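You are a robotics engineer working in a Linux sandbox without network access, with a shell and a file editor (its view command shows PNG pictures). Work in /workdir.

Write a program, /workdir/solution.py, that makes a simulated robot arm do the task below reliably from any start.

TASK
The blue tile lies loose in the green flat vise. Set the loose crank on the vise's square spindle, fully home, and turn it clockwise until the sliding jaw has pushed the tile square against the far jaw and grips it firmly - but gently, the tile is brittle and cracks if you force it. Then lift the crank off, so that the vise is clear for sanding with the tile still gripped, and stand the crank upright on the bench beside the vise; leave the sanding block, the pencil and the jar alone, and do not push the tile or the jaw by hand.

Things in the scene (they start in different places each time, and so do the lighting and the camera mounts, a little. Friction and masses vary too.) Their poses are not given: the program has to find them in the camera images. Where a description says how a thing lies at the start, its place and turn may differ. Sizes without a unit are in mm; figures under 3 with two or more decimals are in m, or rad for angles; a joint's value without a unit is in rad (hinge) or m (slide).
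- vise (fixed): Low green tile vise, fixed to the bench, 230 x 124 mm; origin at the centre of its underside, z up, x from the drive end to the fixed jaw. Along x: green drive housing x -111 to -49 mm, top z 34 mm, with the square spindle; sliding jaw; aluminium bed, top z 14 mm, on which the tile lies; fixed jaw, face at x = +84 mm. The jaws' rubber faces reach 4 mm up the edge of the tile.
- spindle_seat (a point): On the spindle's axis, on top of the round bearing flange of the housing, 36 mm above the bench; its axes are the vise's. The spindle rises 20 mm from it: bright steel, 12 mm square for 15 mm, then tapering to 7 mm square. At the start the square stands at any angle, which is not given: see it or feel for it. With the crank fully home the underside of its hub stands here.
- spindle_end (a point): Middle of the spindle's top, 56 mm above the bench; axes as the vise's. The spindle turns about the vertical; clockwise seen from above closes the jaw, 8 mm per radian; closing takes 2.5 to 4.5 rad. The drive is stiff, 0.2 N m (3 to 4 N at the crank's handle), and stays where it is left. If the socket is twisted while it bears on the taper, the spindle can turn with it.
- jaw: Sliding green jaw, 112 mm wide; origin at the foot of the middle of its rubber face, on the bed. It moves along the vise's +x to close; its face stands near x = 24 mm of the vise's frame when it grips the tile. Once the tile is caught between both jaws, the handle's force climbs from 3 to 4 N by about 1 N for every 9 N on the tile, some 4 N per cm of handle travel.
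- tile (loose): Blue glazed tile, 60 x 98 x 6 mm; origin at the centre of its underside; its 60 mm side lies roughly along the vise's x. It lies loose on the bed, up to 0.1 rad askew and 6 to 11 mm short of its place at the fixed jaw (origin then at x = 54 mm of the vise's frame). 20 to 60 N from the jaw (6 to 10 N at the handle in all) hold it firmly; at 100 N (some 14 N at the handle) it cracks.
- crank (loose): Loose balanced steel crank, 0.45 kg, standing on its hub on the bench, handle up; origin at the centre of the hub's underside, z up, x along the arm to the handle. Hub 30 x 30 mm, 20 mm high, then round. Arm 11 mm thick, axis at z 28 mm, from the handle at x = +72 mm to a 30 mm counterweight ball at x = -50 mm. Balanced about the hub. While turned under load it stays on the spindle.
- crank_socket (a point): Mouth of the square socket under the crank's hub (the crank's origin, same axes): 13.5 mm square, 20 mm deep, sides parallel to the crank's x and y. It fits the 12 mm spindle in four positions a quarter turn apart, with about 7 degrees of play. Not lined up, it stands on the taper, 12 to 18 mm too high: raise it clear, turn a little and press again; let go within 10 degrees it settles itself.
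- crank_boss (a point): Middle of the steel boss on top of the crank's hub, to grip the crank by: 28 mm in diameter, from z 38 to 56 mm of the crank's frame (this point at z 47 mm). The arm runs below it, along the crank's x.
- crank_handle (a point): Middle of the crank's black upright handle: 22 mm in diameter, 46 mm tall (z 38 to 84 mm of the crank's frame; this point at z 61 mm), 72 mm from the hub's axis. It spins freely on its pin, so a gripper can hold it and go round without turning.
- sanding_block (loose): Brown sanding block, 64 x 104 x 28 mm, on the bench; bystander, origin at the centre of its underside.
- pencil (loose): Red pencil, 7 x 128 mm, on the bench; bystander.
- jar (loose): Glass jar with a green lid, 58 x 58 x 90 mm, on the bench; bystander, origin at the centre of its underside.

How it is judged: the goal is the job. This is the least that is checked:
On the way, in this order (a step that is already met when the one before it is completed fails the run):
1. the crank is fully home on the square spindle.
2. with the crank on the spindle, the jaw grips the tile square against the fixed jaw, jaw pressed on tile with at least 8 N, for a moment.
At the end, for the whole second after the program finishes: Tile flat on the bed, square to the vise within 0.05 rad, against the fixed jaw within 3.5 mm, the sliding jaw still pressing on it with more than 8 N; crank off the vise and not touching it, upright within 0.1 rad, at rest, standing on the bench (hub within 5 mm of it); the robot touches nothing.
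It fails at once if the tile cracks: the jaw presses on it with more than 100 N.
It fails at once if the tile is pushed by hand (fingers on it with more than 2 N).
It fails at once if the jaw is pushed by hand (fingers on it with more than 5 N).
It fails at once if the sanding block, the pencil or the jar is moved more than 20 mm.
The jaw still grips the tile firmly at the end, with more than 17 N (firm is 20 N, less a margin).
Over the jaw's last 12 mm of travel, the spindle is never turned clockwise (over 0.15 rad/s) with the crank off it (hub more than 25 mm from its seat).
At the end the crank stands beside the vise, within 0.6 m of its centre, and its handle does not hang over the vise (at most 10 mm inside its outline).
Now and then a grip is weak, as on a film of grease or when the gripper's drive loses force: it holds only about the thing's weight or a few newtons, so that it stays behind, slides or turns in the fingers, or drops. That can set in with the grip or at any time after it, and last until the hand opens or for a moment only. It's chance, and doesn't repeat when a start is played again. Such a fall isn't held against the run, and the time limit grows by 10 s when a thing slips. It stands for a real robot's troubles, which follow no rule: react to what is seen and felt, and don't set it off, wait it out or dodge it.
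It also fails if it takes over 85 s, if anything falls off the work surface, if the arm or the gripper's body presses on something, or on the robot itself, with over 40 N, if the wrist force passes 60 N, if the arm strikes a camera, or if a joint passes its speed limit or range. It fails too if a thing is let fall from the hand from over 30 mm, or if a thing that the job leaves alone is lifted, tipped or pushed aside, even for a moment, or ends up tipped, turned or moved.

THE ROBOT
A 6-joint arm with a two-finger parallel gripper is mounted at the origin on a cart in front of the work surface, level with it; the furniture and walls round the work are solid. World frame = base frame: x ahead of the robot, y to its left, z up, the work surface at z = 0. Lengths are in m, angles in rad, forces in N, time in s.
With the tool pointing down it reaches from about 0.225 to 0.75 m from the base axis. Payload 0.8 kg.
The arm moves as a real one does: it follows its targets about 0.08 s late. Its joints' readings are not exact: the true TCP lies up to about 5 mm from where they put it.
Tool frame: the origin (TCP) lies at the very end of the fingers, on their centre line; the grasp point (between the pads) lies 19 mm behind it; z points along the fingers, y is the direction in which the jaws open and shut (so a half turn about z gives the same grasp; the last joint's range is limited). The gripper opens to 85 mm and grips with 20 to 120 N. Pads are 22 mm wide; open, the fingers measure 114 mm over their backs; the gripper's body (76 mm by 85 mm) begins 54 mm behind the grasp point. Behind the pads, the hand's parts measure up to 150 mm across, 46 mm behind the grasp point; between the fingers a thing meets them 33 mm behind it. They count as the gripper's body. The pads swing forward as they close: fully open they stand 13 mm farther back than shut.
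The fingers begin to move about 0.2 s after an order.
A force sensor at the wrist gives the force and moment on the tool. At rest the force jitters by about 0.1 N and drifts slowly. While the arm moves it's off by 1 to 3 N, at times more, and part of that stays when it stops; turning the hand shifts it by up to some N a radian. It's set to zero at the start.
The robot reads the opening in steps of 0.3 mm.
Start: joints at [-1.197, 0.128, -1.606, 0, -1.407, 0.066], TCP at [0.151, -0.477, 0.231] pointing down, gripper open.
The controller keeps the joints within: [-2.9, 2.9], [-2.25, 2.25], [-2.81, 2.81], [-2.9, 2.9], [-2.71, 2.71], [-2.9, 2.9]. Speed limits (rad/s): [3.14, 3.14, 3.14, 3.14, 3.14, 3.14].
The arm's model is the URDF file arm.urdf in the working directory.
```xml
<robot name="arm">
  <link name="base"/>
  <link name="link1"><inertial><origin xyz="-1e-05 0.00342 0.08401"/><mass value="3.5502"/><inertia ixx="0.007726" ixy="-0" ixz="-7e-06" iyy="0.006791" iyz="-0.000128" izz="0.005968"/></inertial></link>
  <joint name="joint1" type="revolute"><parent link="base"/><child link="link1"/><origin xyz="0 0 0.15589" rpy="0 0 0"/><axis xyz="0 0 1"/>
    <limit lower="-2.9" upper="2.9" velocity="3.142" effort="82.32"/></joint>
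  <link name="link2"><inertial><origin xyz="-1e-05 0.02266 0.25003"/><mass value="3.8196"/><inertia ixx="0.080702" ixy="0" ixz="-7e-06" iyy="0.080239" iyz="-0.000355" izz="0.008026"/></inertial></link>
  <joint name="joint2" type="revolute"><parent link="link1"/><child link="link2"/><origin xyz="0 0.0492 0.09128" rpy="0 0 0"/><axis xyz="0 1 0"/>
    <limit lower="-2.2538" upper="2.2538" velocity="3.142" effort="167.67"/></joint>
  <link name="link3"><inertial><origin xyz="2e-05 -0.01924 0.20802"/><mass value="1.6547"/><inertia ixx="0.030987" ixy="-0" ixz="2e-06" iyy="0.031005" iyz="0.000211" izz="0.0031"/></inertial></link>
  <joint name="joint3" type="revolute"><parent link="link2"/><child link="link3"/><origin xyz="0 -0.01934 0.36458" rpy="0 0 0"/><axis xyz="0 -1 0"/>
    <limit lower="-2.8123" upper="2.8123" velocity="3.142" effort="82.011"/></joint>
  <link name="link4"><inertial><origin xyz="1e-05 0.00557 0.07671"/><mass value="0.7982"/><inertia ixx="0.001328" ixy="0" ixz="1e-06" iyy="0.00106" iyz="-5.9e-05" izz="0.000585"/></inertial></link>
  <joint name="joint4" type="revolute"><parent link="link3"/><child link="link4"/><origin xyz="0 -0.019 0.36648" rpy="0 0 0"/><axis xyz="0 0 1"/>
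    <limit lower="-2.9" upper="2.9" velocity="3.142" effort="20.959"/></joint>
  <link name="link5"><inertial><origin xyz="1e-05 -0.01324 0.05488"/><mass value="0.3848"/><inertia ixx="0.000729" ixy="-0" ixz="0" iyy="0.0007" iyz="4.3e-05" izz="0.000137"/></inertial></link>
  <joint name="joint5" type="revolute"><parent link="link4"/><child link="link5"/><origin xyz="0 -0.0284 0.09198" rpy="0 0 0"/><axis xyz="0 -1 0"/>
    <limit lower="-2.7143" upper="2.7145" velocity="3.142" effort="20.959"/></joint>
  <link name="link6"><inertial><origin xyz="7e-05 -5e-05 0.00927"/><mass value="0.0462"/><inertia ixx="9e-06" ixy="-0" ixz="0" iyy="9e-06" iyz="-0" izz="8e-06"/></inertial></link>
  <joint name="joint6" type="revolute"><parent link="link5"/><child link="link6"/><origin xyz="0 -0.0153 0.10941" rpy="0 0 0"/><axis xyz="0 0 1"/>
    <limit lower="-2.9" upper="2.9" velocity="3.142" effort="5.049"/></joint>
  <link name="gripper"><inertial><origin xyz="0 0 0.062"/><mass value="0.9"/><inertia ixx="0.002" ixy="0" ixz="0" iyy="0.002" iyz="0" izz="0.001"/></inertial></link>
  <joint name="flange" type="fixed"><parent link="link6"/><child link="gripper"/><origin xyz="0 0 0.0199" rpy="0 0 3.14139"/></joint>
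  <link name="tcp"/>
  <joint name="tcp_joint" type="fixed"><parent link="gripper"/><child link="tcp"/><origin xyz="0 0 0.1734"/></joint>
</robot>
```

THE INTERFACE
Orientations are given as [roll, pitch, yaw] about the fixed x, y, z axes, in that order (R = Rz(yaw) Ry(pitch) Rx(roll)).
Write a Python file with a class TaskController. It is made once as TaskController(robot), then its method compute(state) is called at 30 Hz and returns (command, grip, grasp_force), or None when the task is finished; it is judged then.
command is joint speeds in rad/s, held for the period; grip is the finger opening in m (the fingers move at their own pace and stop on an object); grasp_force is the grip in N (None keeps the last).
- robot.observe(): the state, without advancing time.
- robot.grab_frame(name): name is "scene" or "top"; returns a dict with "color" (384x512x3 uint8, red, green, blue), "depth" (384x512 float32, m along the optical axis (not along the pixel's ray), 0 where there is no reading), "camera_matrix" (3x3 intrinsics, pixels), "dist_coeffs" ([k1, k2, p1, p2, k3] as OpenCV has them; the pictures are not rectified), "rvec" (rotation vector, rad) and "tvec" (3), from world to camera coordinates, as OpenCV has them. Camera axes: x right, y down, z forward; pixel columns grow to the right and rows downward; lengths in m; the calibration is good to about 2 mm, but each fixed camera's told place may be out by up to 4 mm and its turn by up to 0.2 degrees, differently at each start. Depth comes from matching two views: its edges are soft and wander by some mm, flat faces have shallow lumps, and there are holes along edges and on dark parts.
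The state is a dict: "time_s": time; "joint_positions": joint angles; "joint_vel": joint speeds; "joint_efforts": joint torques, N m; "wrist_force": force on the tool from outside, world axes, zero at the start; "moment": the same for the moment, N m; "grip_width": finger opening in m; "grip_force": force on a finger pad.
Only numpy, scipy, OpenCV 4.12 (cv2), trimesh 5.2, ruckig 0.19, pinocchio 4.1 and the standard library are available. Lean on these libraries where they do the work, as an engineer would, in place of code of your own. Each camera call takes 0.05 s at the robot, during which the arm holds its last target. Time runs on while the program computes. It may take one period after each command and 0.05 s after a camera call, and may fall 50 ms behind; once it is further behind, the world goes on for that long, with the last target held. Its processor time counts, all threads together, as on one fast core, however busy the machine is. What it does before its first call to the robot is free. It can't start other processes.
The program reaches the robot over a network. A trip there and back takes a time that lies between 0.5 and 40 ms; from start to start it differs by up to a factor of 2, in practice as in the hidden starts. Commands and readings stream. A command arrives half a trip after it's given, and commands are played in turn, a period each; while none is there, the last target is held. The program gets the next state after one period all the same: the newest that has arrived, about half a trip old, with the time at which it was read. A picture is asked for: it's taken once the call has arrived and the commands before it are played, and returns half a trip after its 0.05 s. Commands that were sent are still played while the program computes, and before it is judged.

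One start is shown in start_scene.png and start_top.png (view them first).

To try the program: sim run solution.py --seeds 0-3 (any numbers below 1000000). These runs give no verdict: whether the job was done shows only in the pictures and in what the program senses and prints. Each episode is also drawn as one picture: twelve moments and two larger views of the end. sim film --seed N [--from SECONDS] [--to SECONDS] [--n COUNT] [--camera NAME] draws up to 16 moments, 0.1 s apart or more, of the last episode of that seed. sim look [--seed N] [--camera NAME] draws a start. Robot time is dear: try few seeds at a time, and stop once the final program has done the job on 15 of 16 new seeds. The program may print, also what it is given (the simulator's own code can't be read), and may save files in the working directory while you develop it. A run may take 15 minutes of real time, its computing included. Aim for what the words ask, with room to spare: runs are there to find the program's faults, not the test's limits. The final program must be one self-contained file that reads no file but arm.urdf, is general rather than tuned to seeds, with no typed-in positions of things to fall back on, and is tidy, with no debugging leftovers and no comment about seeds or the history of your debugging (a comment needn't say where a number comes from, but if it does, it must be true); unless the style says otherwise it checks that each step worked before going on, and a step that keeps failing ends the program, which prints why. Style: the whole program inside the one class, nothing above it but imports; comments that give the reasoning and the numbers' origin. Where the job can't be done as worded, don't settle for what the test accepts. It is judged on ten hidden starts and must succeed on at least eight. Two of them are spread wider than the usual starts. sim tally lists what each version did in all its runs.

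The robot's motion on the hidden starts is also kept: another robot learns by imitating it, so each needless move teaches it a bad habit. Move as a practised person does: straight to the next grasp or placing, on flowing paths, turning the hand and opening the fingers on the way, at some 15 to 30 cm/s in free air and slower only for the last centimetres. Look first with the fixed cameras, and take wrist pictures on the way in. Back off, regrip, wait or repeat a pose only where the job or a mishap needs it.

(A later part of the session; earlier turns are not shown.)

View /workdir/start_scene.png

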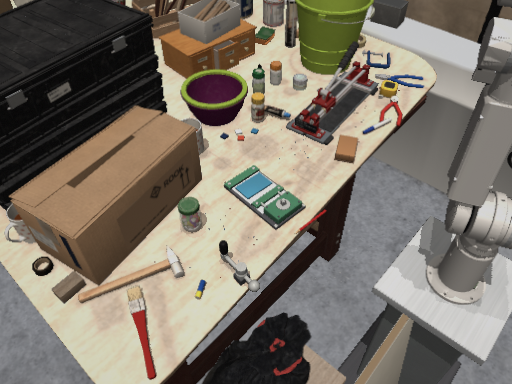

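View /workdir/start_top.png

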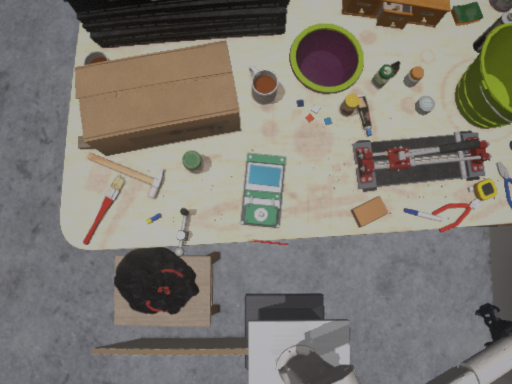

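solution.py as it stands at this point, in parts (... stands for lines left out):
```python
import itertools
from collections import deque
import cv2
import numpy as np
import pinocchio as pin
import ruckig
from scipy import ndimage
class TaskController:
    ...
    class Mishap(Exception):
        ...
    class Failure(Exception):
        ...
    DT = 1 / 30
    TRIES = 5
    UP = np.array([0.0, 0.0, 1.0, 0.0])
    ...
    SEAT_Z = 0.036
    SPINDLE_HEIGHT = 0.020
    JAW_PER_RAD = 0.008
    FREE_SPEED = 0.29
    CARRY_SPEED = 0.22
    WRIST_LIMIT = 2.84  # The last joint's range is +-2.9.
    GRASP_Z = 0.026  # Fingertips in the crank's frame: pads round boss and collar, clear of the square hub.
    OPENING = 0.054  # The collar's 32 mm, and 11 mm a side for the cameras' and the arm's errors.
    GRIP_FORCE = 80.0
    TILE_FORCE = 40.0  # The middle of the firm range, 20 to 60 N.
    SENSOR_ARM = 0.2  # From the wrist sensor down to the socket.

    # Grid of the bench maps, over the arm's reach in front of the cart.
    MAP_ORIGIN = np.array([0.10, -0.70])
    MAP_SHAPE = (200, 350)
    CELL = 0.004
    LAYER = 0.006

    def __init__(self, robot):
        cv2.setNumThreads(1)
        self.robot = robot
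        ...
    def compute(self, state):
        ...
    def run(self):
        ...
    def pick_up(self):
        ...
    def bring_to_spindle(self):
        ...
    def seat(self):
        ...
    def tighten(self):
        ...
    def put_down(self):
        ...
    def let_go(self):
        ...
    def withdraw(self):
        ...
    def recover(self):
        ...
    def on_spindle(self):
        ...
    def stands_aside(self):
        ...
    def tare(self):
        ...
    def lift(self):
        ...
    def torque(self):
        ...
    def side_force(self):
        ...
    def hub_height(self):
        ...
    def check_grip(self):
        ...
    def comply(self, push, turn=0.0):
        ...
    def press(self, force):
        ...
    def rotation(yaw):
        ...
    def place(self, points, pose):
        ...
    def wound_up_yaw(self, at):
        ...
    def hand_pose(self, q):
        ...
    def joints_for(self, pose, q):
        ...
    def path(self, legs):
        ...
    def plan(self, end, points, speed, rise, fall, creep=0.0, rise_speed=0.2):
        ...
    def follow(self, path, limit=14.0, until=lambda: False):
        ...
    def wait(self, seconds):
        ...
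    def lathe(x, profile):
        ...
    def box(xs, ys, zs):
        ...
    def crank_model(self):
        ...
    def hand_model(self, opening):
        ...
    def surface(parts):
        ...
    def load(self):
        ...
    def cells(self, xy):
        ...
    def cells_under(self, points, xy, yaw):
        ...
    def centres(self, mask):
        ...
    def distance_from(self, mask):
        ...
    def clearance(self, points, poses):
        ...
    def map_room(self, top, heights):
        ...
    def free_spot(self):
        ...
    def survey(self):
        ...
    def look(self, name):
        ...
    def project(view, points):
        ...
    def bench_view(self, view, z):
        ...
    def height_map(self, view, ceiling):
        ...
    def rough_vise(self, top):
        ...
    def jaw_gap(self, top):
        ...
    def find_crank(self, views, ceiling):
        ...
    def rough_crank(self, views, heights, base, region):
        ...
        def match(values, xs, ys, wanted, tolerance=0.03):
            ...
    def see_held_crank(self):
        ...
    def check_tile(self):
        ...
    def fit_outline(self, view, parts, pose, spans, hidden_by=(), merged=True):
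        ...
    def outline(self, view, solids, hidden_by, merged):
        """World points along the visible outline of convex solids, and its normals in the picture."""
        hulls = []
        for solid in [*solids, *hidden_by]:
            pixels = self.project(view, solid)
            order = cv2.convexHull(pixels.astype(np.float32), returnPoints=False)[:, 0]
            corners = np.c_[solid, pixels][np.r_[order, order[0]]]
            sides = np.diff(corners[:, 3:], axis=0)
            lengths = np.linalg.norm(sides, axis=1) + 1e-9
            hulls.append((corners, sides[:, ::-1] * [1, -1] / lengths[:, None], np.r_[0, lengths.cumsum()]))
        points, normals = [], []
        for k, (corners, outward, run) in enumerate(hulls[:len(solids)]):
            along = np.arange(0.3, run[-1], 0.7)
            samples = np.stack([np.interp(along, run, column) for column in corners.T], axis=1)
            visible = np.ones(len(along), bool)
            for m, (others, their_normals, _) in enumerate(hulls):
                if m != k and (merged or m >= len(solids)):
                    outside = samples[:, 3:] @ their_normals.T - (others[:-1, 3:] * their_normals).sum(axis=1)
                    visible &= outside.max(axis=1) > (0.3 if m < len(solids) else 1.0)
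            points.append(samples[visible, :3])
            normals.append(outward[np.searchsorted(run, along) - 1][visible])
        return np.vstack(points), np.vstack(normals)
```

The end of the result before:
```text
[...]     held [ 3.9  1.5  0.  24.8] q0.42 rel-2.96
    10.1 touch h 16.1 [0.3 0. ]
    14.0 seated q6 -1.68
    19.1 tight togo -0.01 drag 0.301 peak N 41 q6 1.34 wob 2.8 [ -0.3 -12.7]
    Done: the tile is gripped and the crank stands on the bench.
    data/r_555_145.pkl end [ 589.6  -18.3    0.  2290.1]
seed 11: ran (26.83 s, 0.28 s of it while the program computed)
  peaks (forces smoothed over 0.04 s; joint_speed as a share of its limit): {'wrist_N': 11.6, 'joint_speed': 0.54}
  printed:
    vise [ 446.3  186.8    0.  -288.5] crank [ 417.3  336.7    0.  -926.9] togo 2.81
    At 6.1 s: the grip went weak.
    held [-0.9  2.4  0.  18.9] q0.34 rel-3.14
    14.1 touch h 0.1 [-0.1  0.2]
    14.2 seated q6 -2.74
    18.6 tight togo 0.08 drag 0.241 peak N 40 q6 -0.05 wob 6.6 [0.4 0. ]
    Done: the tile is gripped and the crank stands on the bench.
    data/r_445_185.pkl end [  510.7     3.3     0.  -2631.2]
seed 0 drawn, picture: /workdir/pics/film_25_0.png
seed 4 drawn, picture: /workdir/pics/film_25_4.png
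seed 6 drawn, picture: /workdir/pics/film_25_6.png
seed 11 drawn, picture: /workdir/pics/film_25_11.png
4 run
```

```bash
cd /workdir; cat > off.py <<'E'
import pickle,time,glob,sys,numpy as np,cv2
from solution import TaskController as T
np.set_printoptions(precision=1,suppress=True,linewidth=200)
def soft(v):
    v['soft']=cv2.GaussianBlur(v["color"].astype(np.float32), (3, 3), 0.5);return v
def load(n):
    L,P,v,c,*_=pickle.load(open(f'data/{n}.pkl','rb'));b=T(None);b.vise=v;b.crank=c
    for p in P:
        for w in p[3:]: soft(w)
    return b,L,P
def draw(b,v,pose,hid=(),w=40,k=6,parts=None):
    p,n=b.outline(v,[b.place(x,pose) for x in parts or b.crank_parts],hid,True)[:2]
    c=np.round(b.project(v,pose[None,:3]+[0,0,.04])[0])
    im=cv2.resize(cv2.getRectSubPix(v['color'],(2*w+1,2*w+1),tuple(c.tolist())),None,fx=k,fy=k,interpolation=0)
    if len(p):
      for u in b.project(v,p): cv2.circle(im,tuple(np.round((u-c+w+.5)*k-.5).astype(int).tolist()),1 if k>4 else 0,(255,0,0),-1)
    return im[...,::-1]
E
cat > t5.py <<'E'
from off import *
b,L,P=load('r_565_10');_,t,h,v=P[2];hid=[b.place(p,t) for p in b.hand_model(.032)]
r=[draw(b,v,t+h,hid),draw(b,v,t+h+[.0125,-.0096,0,.052],hid),draw(b,P[-1][3],b.crank)]
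b,L,P=load('r_470_-10');v=P[-1][3]
try:b.find_crank([v],.12)
except Exception as e: print(e)
print(b.found,b.crank*1e3);r.append(draw(b,v,b.found[1][0][0]))
cv2.imwrite('pics/z.png',np.hstack(r))
E
python t5.py; python pl.py r_470_-10 r_445_185
```

View /workdir/pics/z.png

View /workdir/pics/p.png

```text
the crank is not to be seen standing upright
(np.float64(0.6992418875162335), [(array([ 0.6, -0.3,  0. , -2.5]), np.float32(0.14676455))]) [  508.7   164.2     0.  -2058.4]
```

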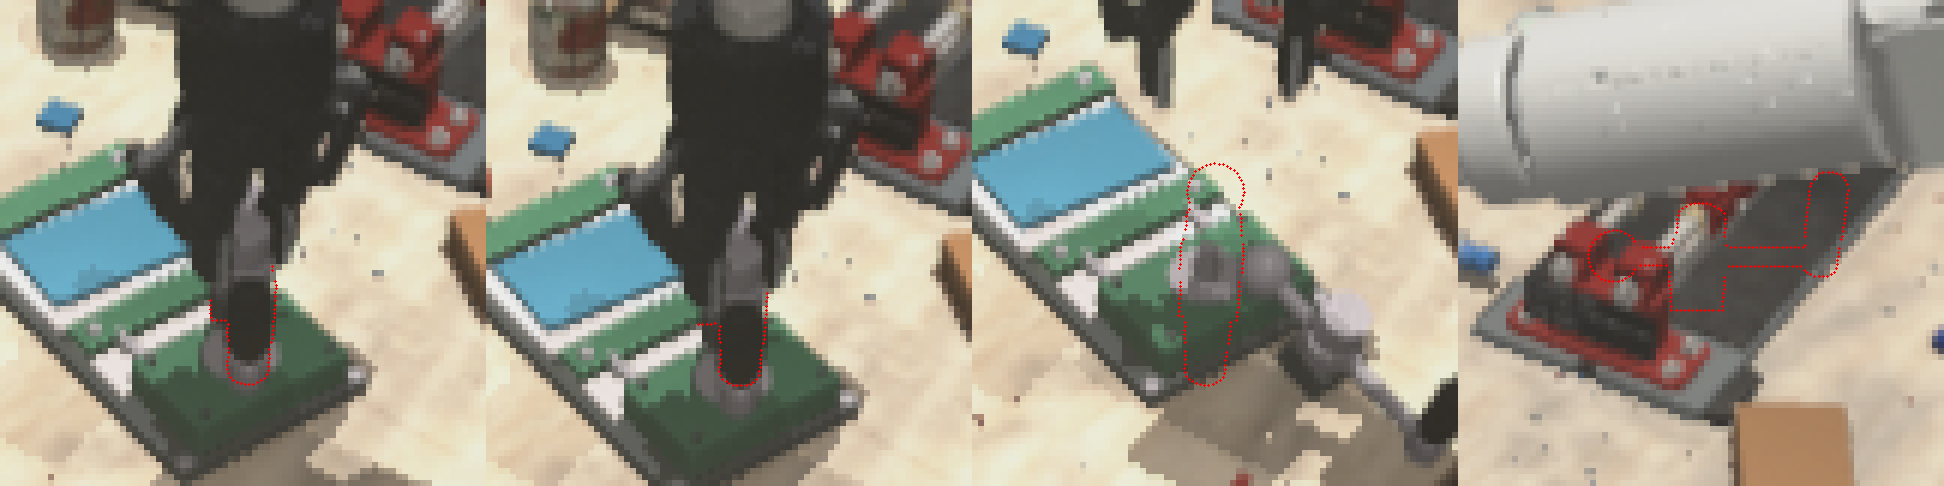

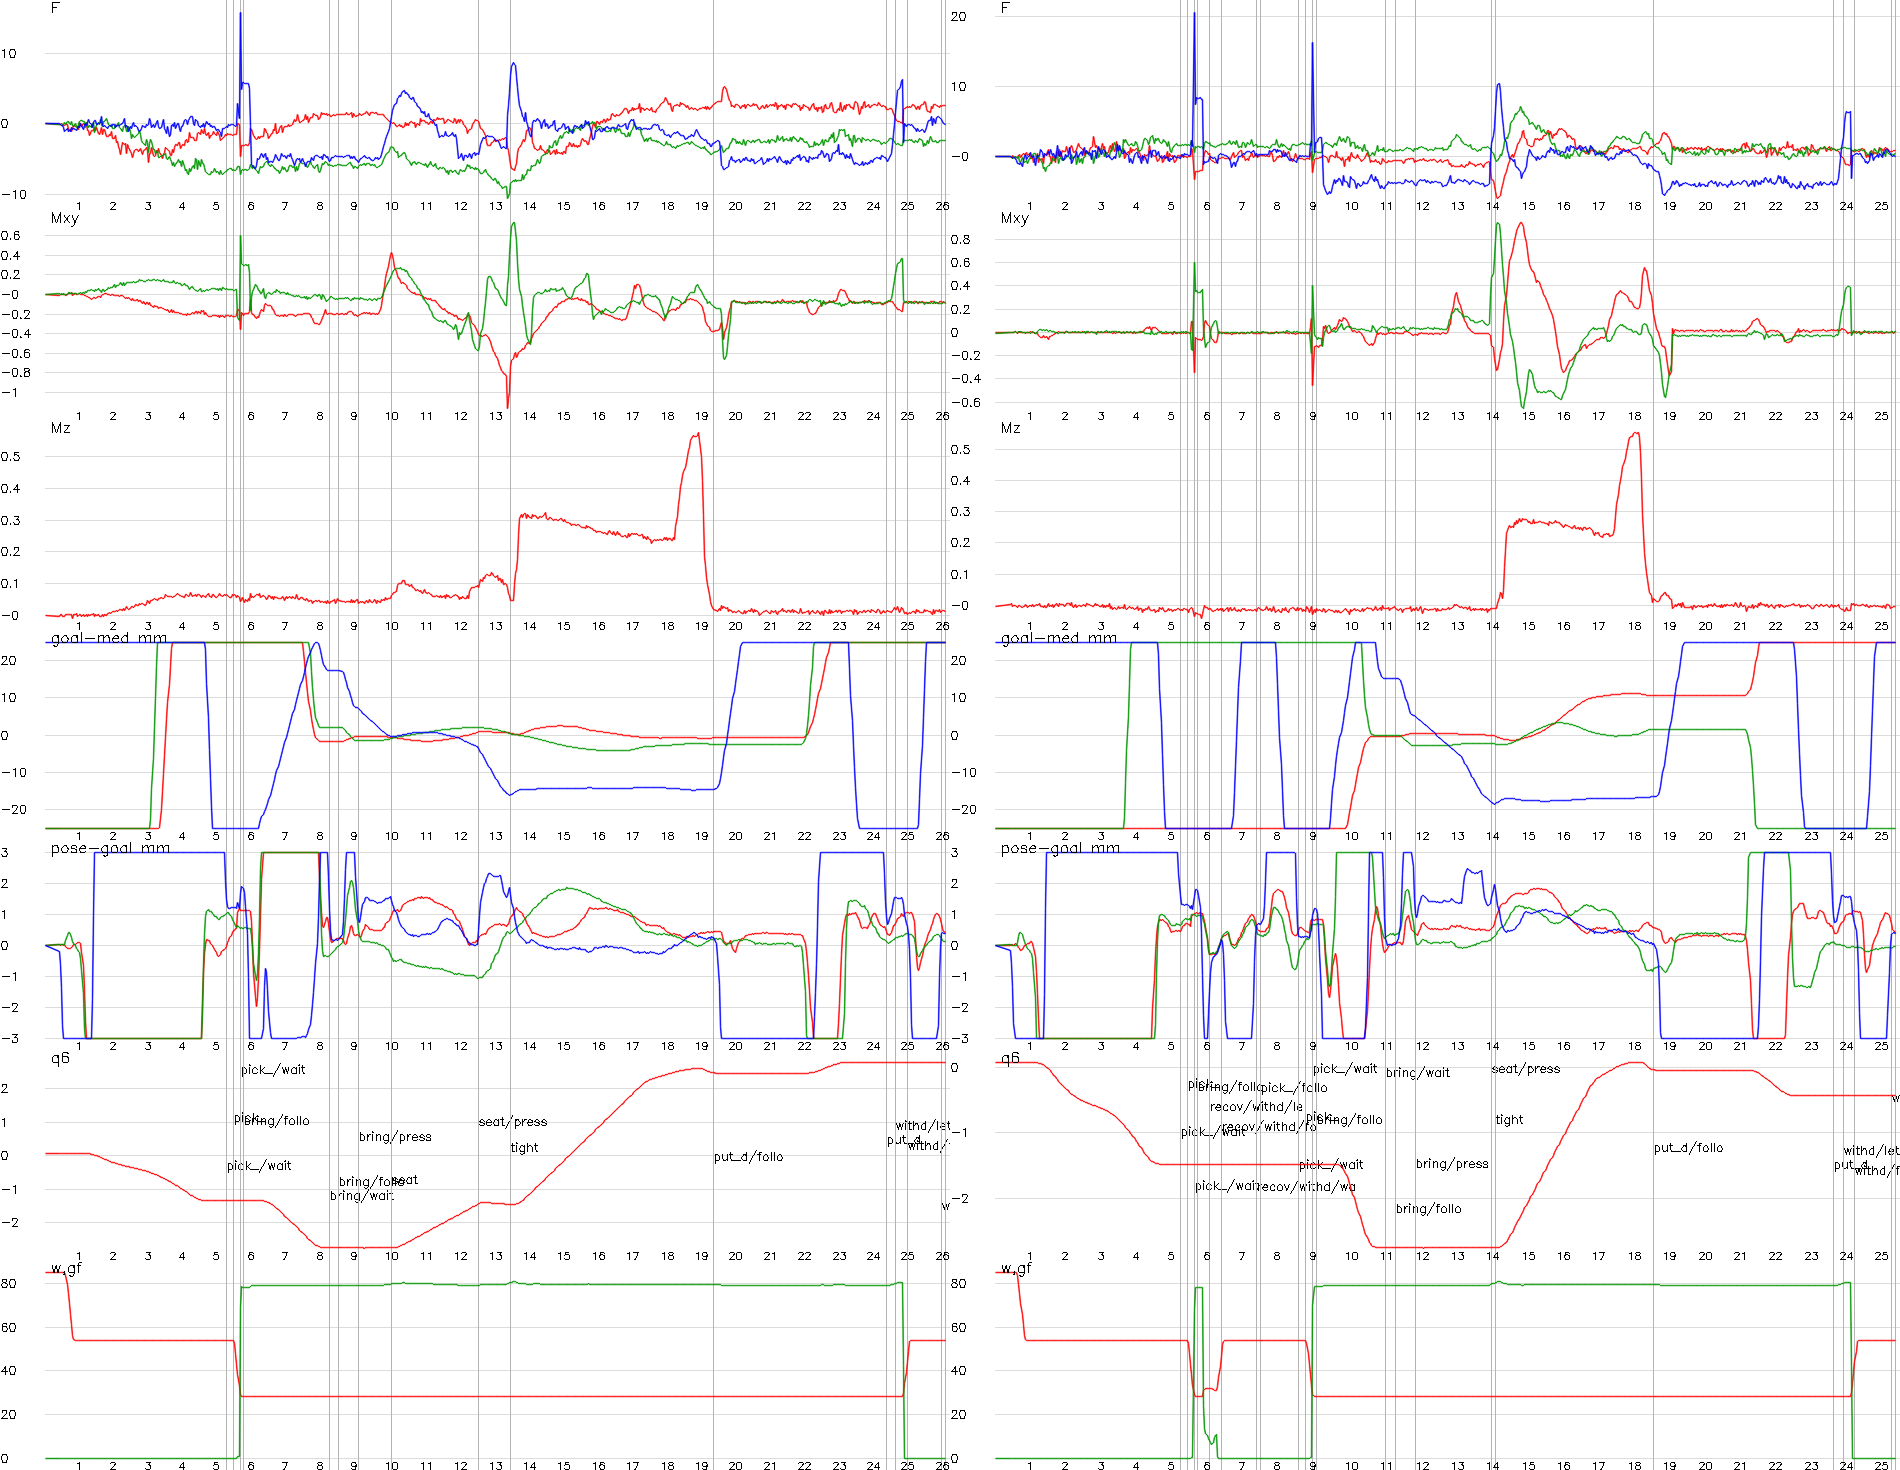

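```bash
cd /workdir; python - <<'E'
s=open('solution.py').read()
s=s.replace("np.array([0.10, -0.70])","np.array([0.26, -0.70])").replace("(200, 350)","(160, 350)")
s=s.replace("""                if m != k and (merged or m >= len(solids)):
""","""                if m >= len(solids) or (merged and m != k and depths[m] < depths[k] + 0.02):
""")
s=s.replace("""        points, normals = [], []
        for k, (corners""","""        depths = [solid.mean(axis=0) @ view["R"][2] for solid in solids]
        points, normals = [], []
        for k, (corners""")
open('solution.py','w').write(s)
E
cat > t6.py <<'E'
from off import *
import itertools
S=[]
for n,o in(('e_47_0',(-2.9,3.5,-.7)),('e_56_1',(-2.6,8.2,-.8)),('e_53_6',(-1.1,8.3,-4.1))):
    b,L,P=load('old/'+n);g=P[1][2]
    for p in P[2:7]:
        t=p[2];S.append((p[4],t,t+[0,0,-g[2],b.crank[3]-g[3]],np.array([o[0]+o[2]*np.cos(t[3]),o[1]+o[2]*np.sin(t[3])])))
for n,o in(('r_565_10',(0,1)),('r_470_-10',(-1.5,3.4)),('r_555_145',(3.9,1.5)),('r_445_185',(-.9,2.4))):
    b,L,P=load(n);p=[p for p in P if p[0].startswith('bring')][0];S.append((p[3],p[1],p[1]+p[2],np.array(o)))
ax=np.arange(-16,16.1,1)*1e-3;moves=np.array(list(itertools.product(ax,ax)))
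for v,t,g,o in S:
    hid=[b.place(p,t) for p in b.hand_model(.032)]
    pts,nr=b.outline(v,[b.place(p,g) for p in b.crank_parts],hid,True)
    px=b.project(v,pts);sl=[(b.project(v,pts+1e-3*w)-px)*1e3 for w in np.eye(3)[:2]]
    at=(px+np.tensordot(moves,sl,1)).astype(np.float32)
    c=-v['R'].T@v['tvec'];a=(g[3]-np.arctan2(*(c-g[:3])[1::-1])+np.pi)%(2*np.pi)-np.pi
    out='%5.2f %3d '%(a,len(pts))
    for im,k in((v['soft'],100),(np.log(v['soft']+20),.8),(np.log(v['soft']+20),.35),(np.log(v['soft']+20),.15)):
      for tan in(0,1):
        f=lambda n:np.linalg.norm(cv2.remap(im,at+np.float32(.6*n),None,1)-cv2.remap(im,at-np.float32(.6*n),None,1),axis=-1)
        st=f(nr)
        if tan: st=np.maximum(st-f(nr[:,::-1]*[1,-1]),0)
        sc=(st/(st+k)).mean(1);d=np.linalg.norm(moves*1e3-o,axis=1)
        out+='| %4.1f %.2f %.2f'%(d[sc.argmax()],sc.max(),sc[d>5.5].max()/sc[d<3].max())
    print(out)
for n in('e2/e_56_1','e2/e_53_6','e2/e_52_2','r_470_-10','r_555_145','r_445_185'):
    b,L,P=load(n);X=np.array([l['pose'] for l in L if l['tag'] in('turn','tight')])
    x=np.linalg.lstsq(np.c_[np.ones(len(X)),np.exp(1j*X[:,3])],X[:,0]+1j*X[:,1])[0]
    print(n,np.round((x[0]-complex(*b.vise[:2]))*1e3,1),np.round(x[1]*1e3,1))
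r=[]
for n in('r_565_10','r_470_-10'):
    b,L,P=load(n)
    r.append(np.hstack([cv2.applyColorMap(np.clip((b.height_map(p[3],.4)[10:130,150:310][::-1,::-1]+.02)/.12*255,0,255).astype(np.uint8),cv2.COLORMAP_TURBO) for p in P[:2]]+[P[-1][3]['color'][140:260,170:330,::-1]]))
cv2.imwrite('pics/z.png',cv2.resize(np.vstack(r),None,fx=4,fy=4,interpolation=0))
E
python t6.py
```

View /workdir/pics/z.png

```text
 0.66 161 |  0.4 0.33 0.82|  1.1 0.25 0.77|  0.4 0.34 0.83|  0.4 0.26 0.76|  0.4 0.53 0.84|  0.4 0.42 0.78|  0.4 0.71 0.88|  1.1 0.58 0.80
-0.64 161 |  0.8 0.31 0.80|  0.2 0.23 0.74|  0.8 0.33 0.79|  0.8 0.24 0.74|  0.8 0.50 0.82|  0.8 0.38 0.77|  0.8 0.68 0.86|  0.8 0.53 0.80
-1.94 198 |  1.5 0.37 0.87|  1.5 0.31 0.81|  1.5 0.35 0.86|  1.5 0.30 0.80|  1.5 0.52 0.87|  1.5 0.45 0.81|  1.5 0.69 0.89|  1.5 0.60 0.83
 3.04  90 |  1.5 0.28 0.90|  1.9 0.21 0.86|  1.9 0.29 0.90|  1.9 0.22 0.85|  1.5 0.46 0.92|  1.9 0.36 0.86|  3.0 0.64 0.95|  1.9 0.51 0.88
 1.74 210 |  0.4 0.33 0.76|  0.4 0.26 0.69|  0.4 0.32 0.76|  0.4 0.26 0.69|  0.4 0.50 0.80|  0.4 0.41 0.72|  0.4 0.68 0.84|  0.4 0.57 0.76
-2.52  88 |  1.0 0.37 0.82|  1.0 0.29 0.70|  1.0 0.38 0.82|  1.0 0.29 0.71|  2.0 0.56 0.86|  1.0 0.44 0.77|  2.0 0.73 0.91|  2.0 0.59 0.83
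 2.46 104 |  0.8 0.37 0.77|  0.8 0.28 0.65|  0.8 0.37 0.79|  0.8 0.27 0.71|  0.8 0.55 0.84|  0.8 0.42 0.74|  0.8 0.72 0.89|  0.8 0.56 0.81
 1.16 204 |  0.4 0.40 0.84|  1.1 0.32 0.79|  0.4 0.38 0.84|  1.1 0.31 0.81|  0.4 0.55 0.85|  1.1 0.46 0.82|  0.4 0.71 0.89|  1.1 0.60 0.84
-0.14 113 |  0.9 0.35 0.85|  1.0 0.26 0.79|  0.1 0.41 0.85|  1.0 0.32 0.82|  0.1 0.59 0.86|  1.0 0.47 0.82|  0.1 0.75 0.88|  1.0 0.61 0.85
-1.44 203 |  1.2 0.40 0.85|  0.2 0.33 0.78|  0.2 0.38 0.83|  0.2 0.31 0.77|  1.2 0.55 0.87|  0.2 0.46 0.80|  1.2 0.72 0.91|  1.2 0.61 0.83
 0.69 155 |  1.2 0.42 0.82|  0.4 0.33 0.78|  0.4 0.46 0.84|  0.4 0.37 0.80|  0.4 0.65 0.85|  0.4 0.54 0.79|  0.4 0.80 0.89|  0.4 0.69 0.81
-0.61 147 |  1.2 0.38 0.87|  1.2 0.29 0.83|  1.2 0.41 0.90|  2.2 0.32 0.87|  1.2 0.60 0.91|  1.2 0.47 0.87|  1.2 0.76 0.92|  1.2 0.62 0.87
-1.91 191 |  1.0 0.37 0.88|  1.0 0.29 0.78|  1.0 0.39 0.86|  1.0 0.31 0.78|  1.0 0.57 0.89|  1.0 0.47 0.80|  1.0 0.74 0.92|  1.4 0.63 0.82
 3.07  82 |  0.7 0.32 0.90|  1.4 0.22 0.85|  0.7 0.33 0.88|  1.4 0.23 0.82|  0.7 0.51 0.90|  1.4 0.37 0.85|  1.4 0.69 0.93|  0.5 0.50 0.87
 1.77 205 |  0.7 0.33 0.80|  0.7 0.24 0.74|  1.6 0.34 0.82|  0.7 0.26 0.76|  1.6 0.52 0.83|  0.7 0.39 0.77|  1.6 0.69 0.86|  0.7 0.53 0.80
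 0.09  89 |  4.2 0.27 0.98|  5.0 0.20 1.02|  3.6 0.31 0.98|  5.0 0.23 1.03|  5.0 0.48 0.99|  5.0 0.38 1.05|  5.0 0.67 1.00|  5.0 0.55 1.06
 1.03 178 |  0.6 0.34 0.80|  0.6 0.28 0.72|  0.6 0.34 0.80|  0.6 0.28 0.72|  0.6 0.51 0.82|  0.6 0.42 0.74|  0.6 0.68 0.85|  0.6 0.57 0.77
-2.17 146 |  0.5 0.38 0.71|  0.5 0.30 0.63|  0.5 0.35 0.70|  0.5 0.28 0.62|  0.5 0.53 0.75|  0.5 0.44 0.67|  1.2 0.70 0.81|  0.5 0.61 0.73
-2.17 138 |  1.0 0.32 0.82|  1.0 0.23 0.73|  0.4 0.37 0.82|  1.0 0.27 0.73|  0.4 0.55 0.85|  0.6 0.42 0.76|  0.4 0.72 0.90|  0.6 0.57 0.81
e2/e_56_1 (1.4-7.3j) (0.8+0j)
e2/e_53_6 (1.3-7.8j) (4.9+0.2j)
e2/e_52_2 (-1.7+0j) (-0.5-0.1j)
r_470_-10 (2.8-3.2j) (1.8-0.1j)
r_555_145 (-1.6-2.1j) (2.5+0j)
r_445_185 (6.4-2j) (5.9+0j)
```

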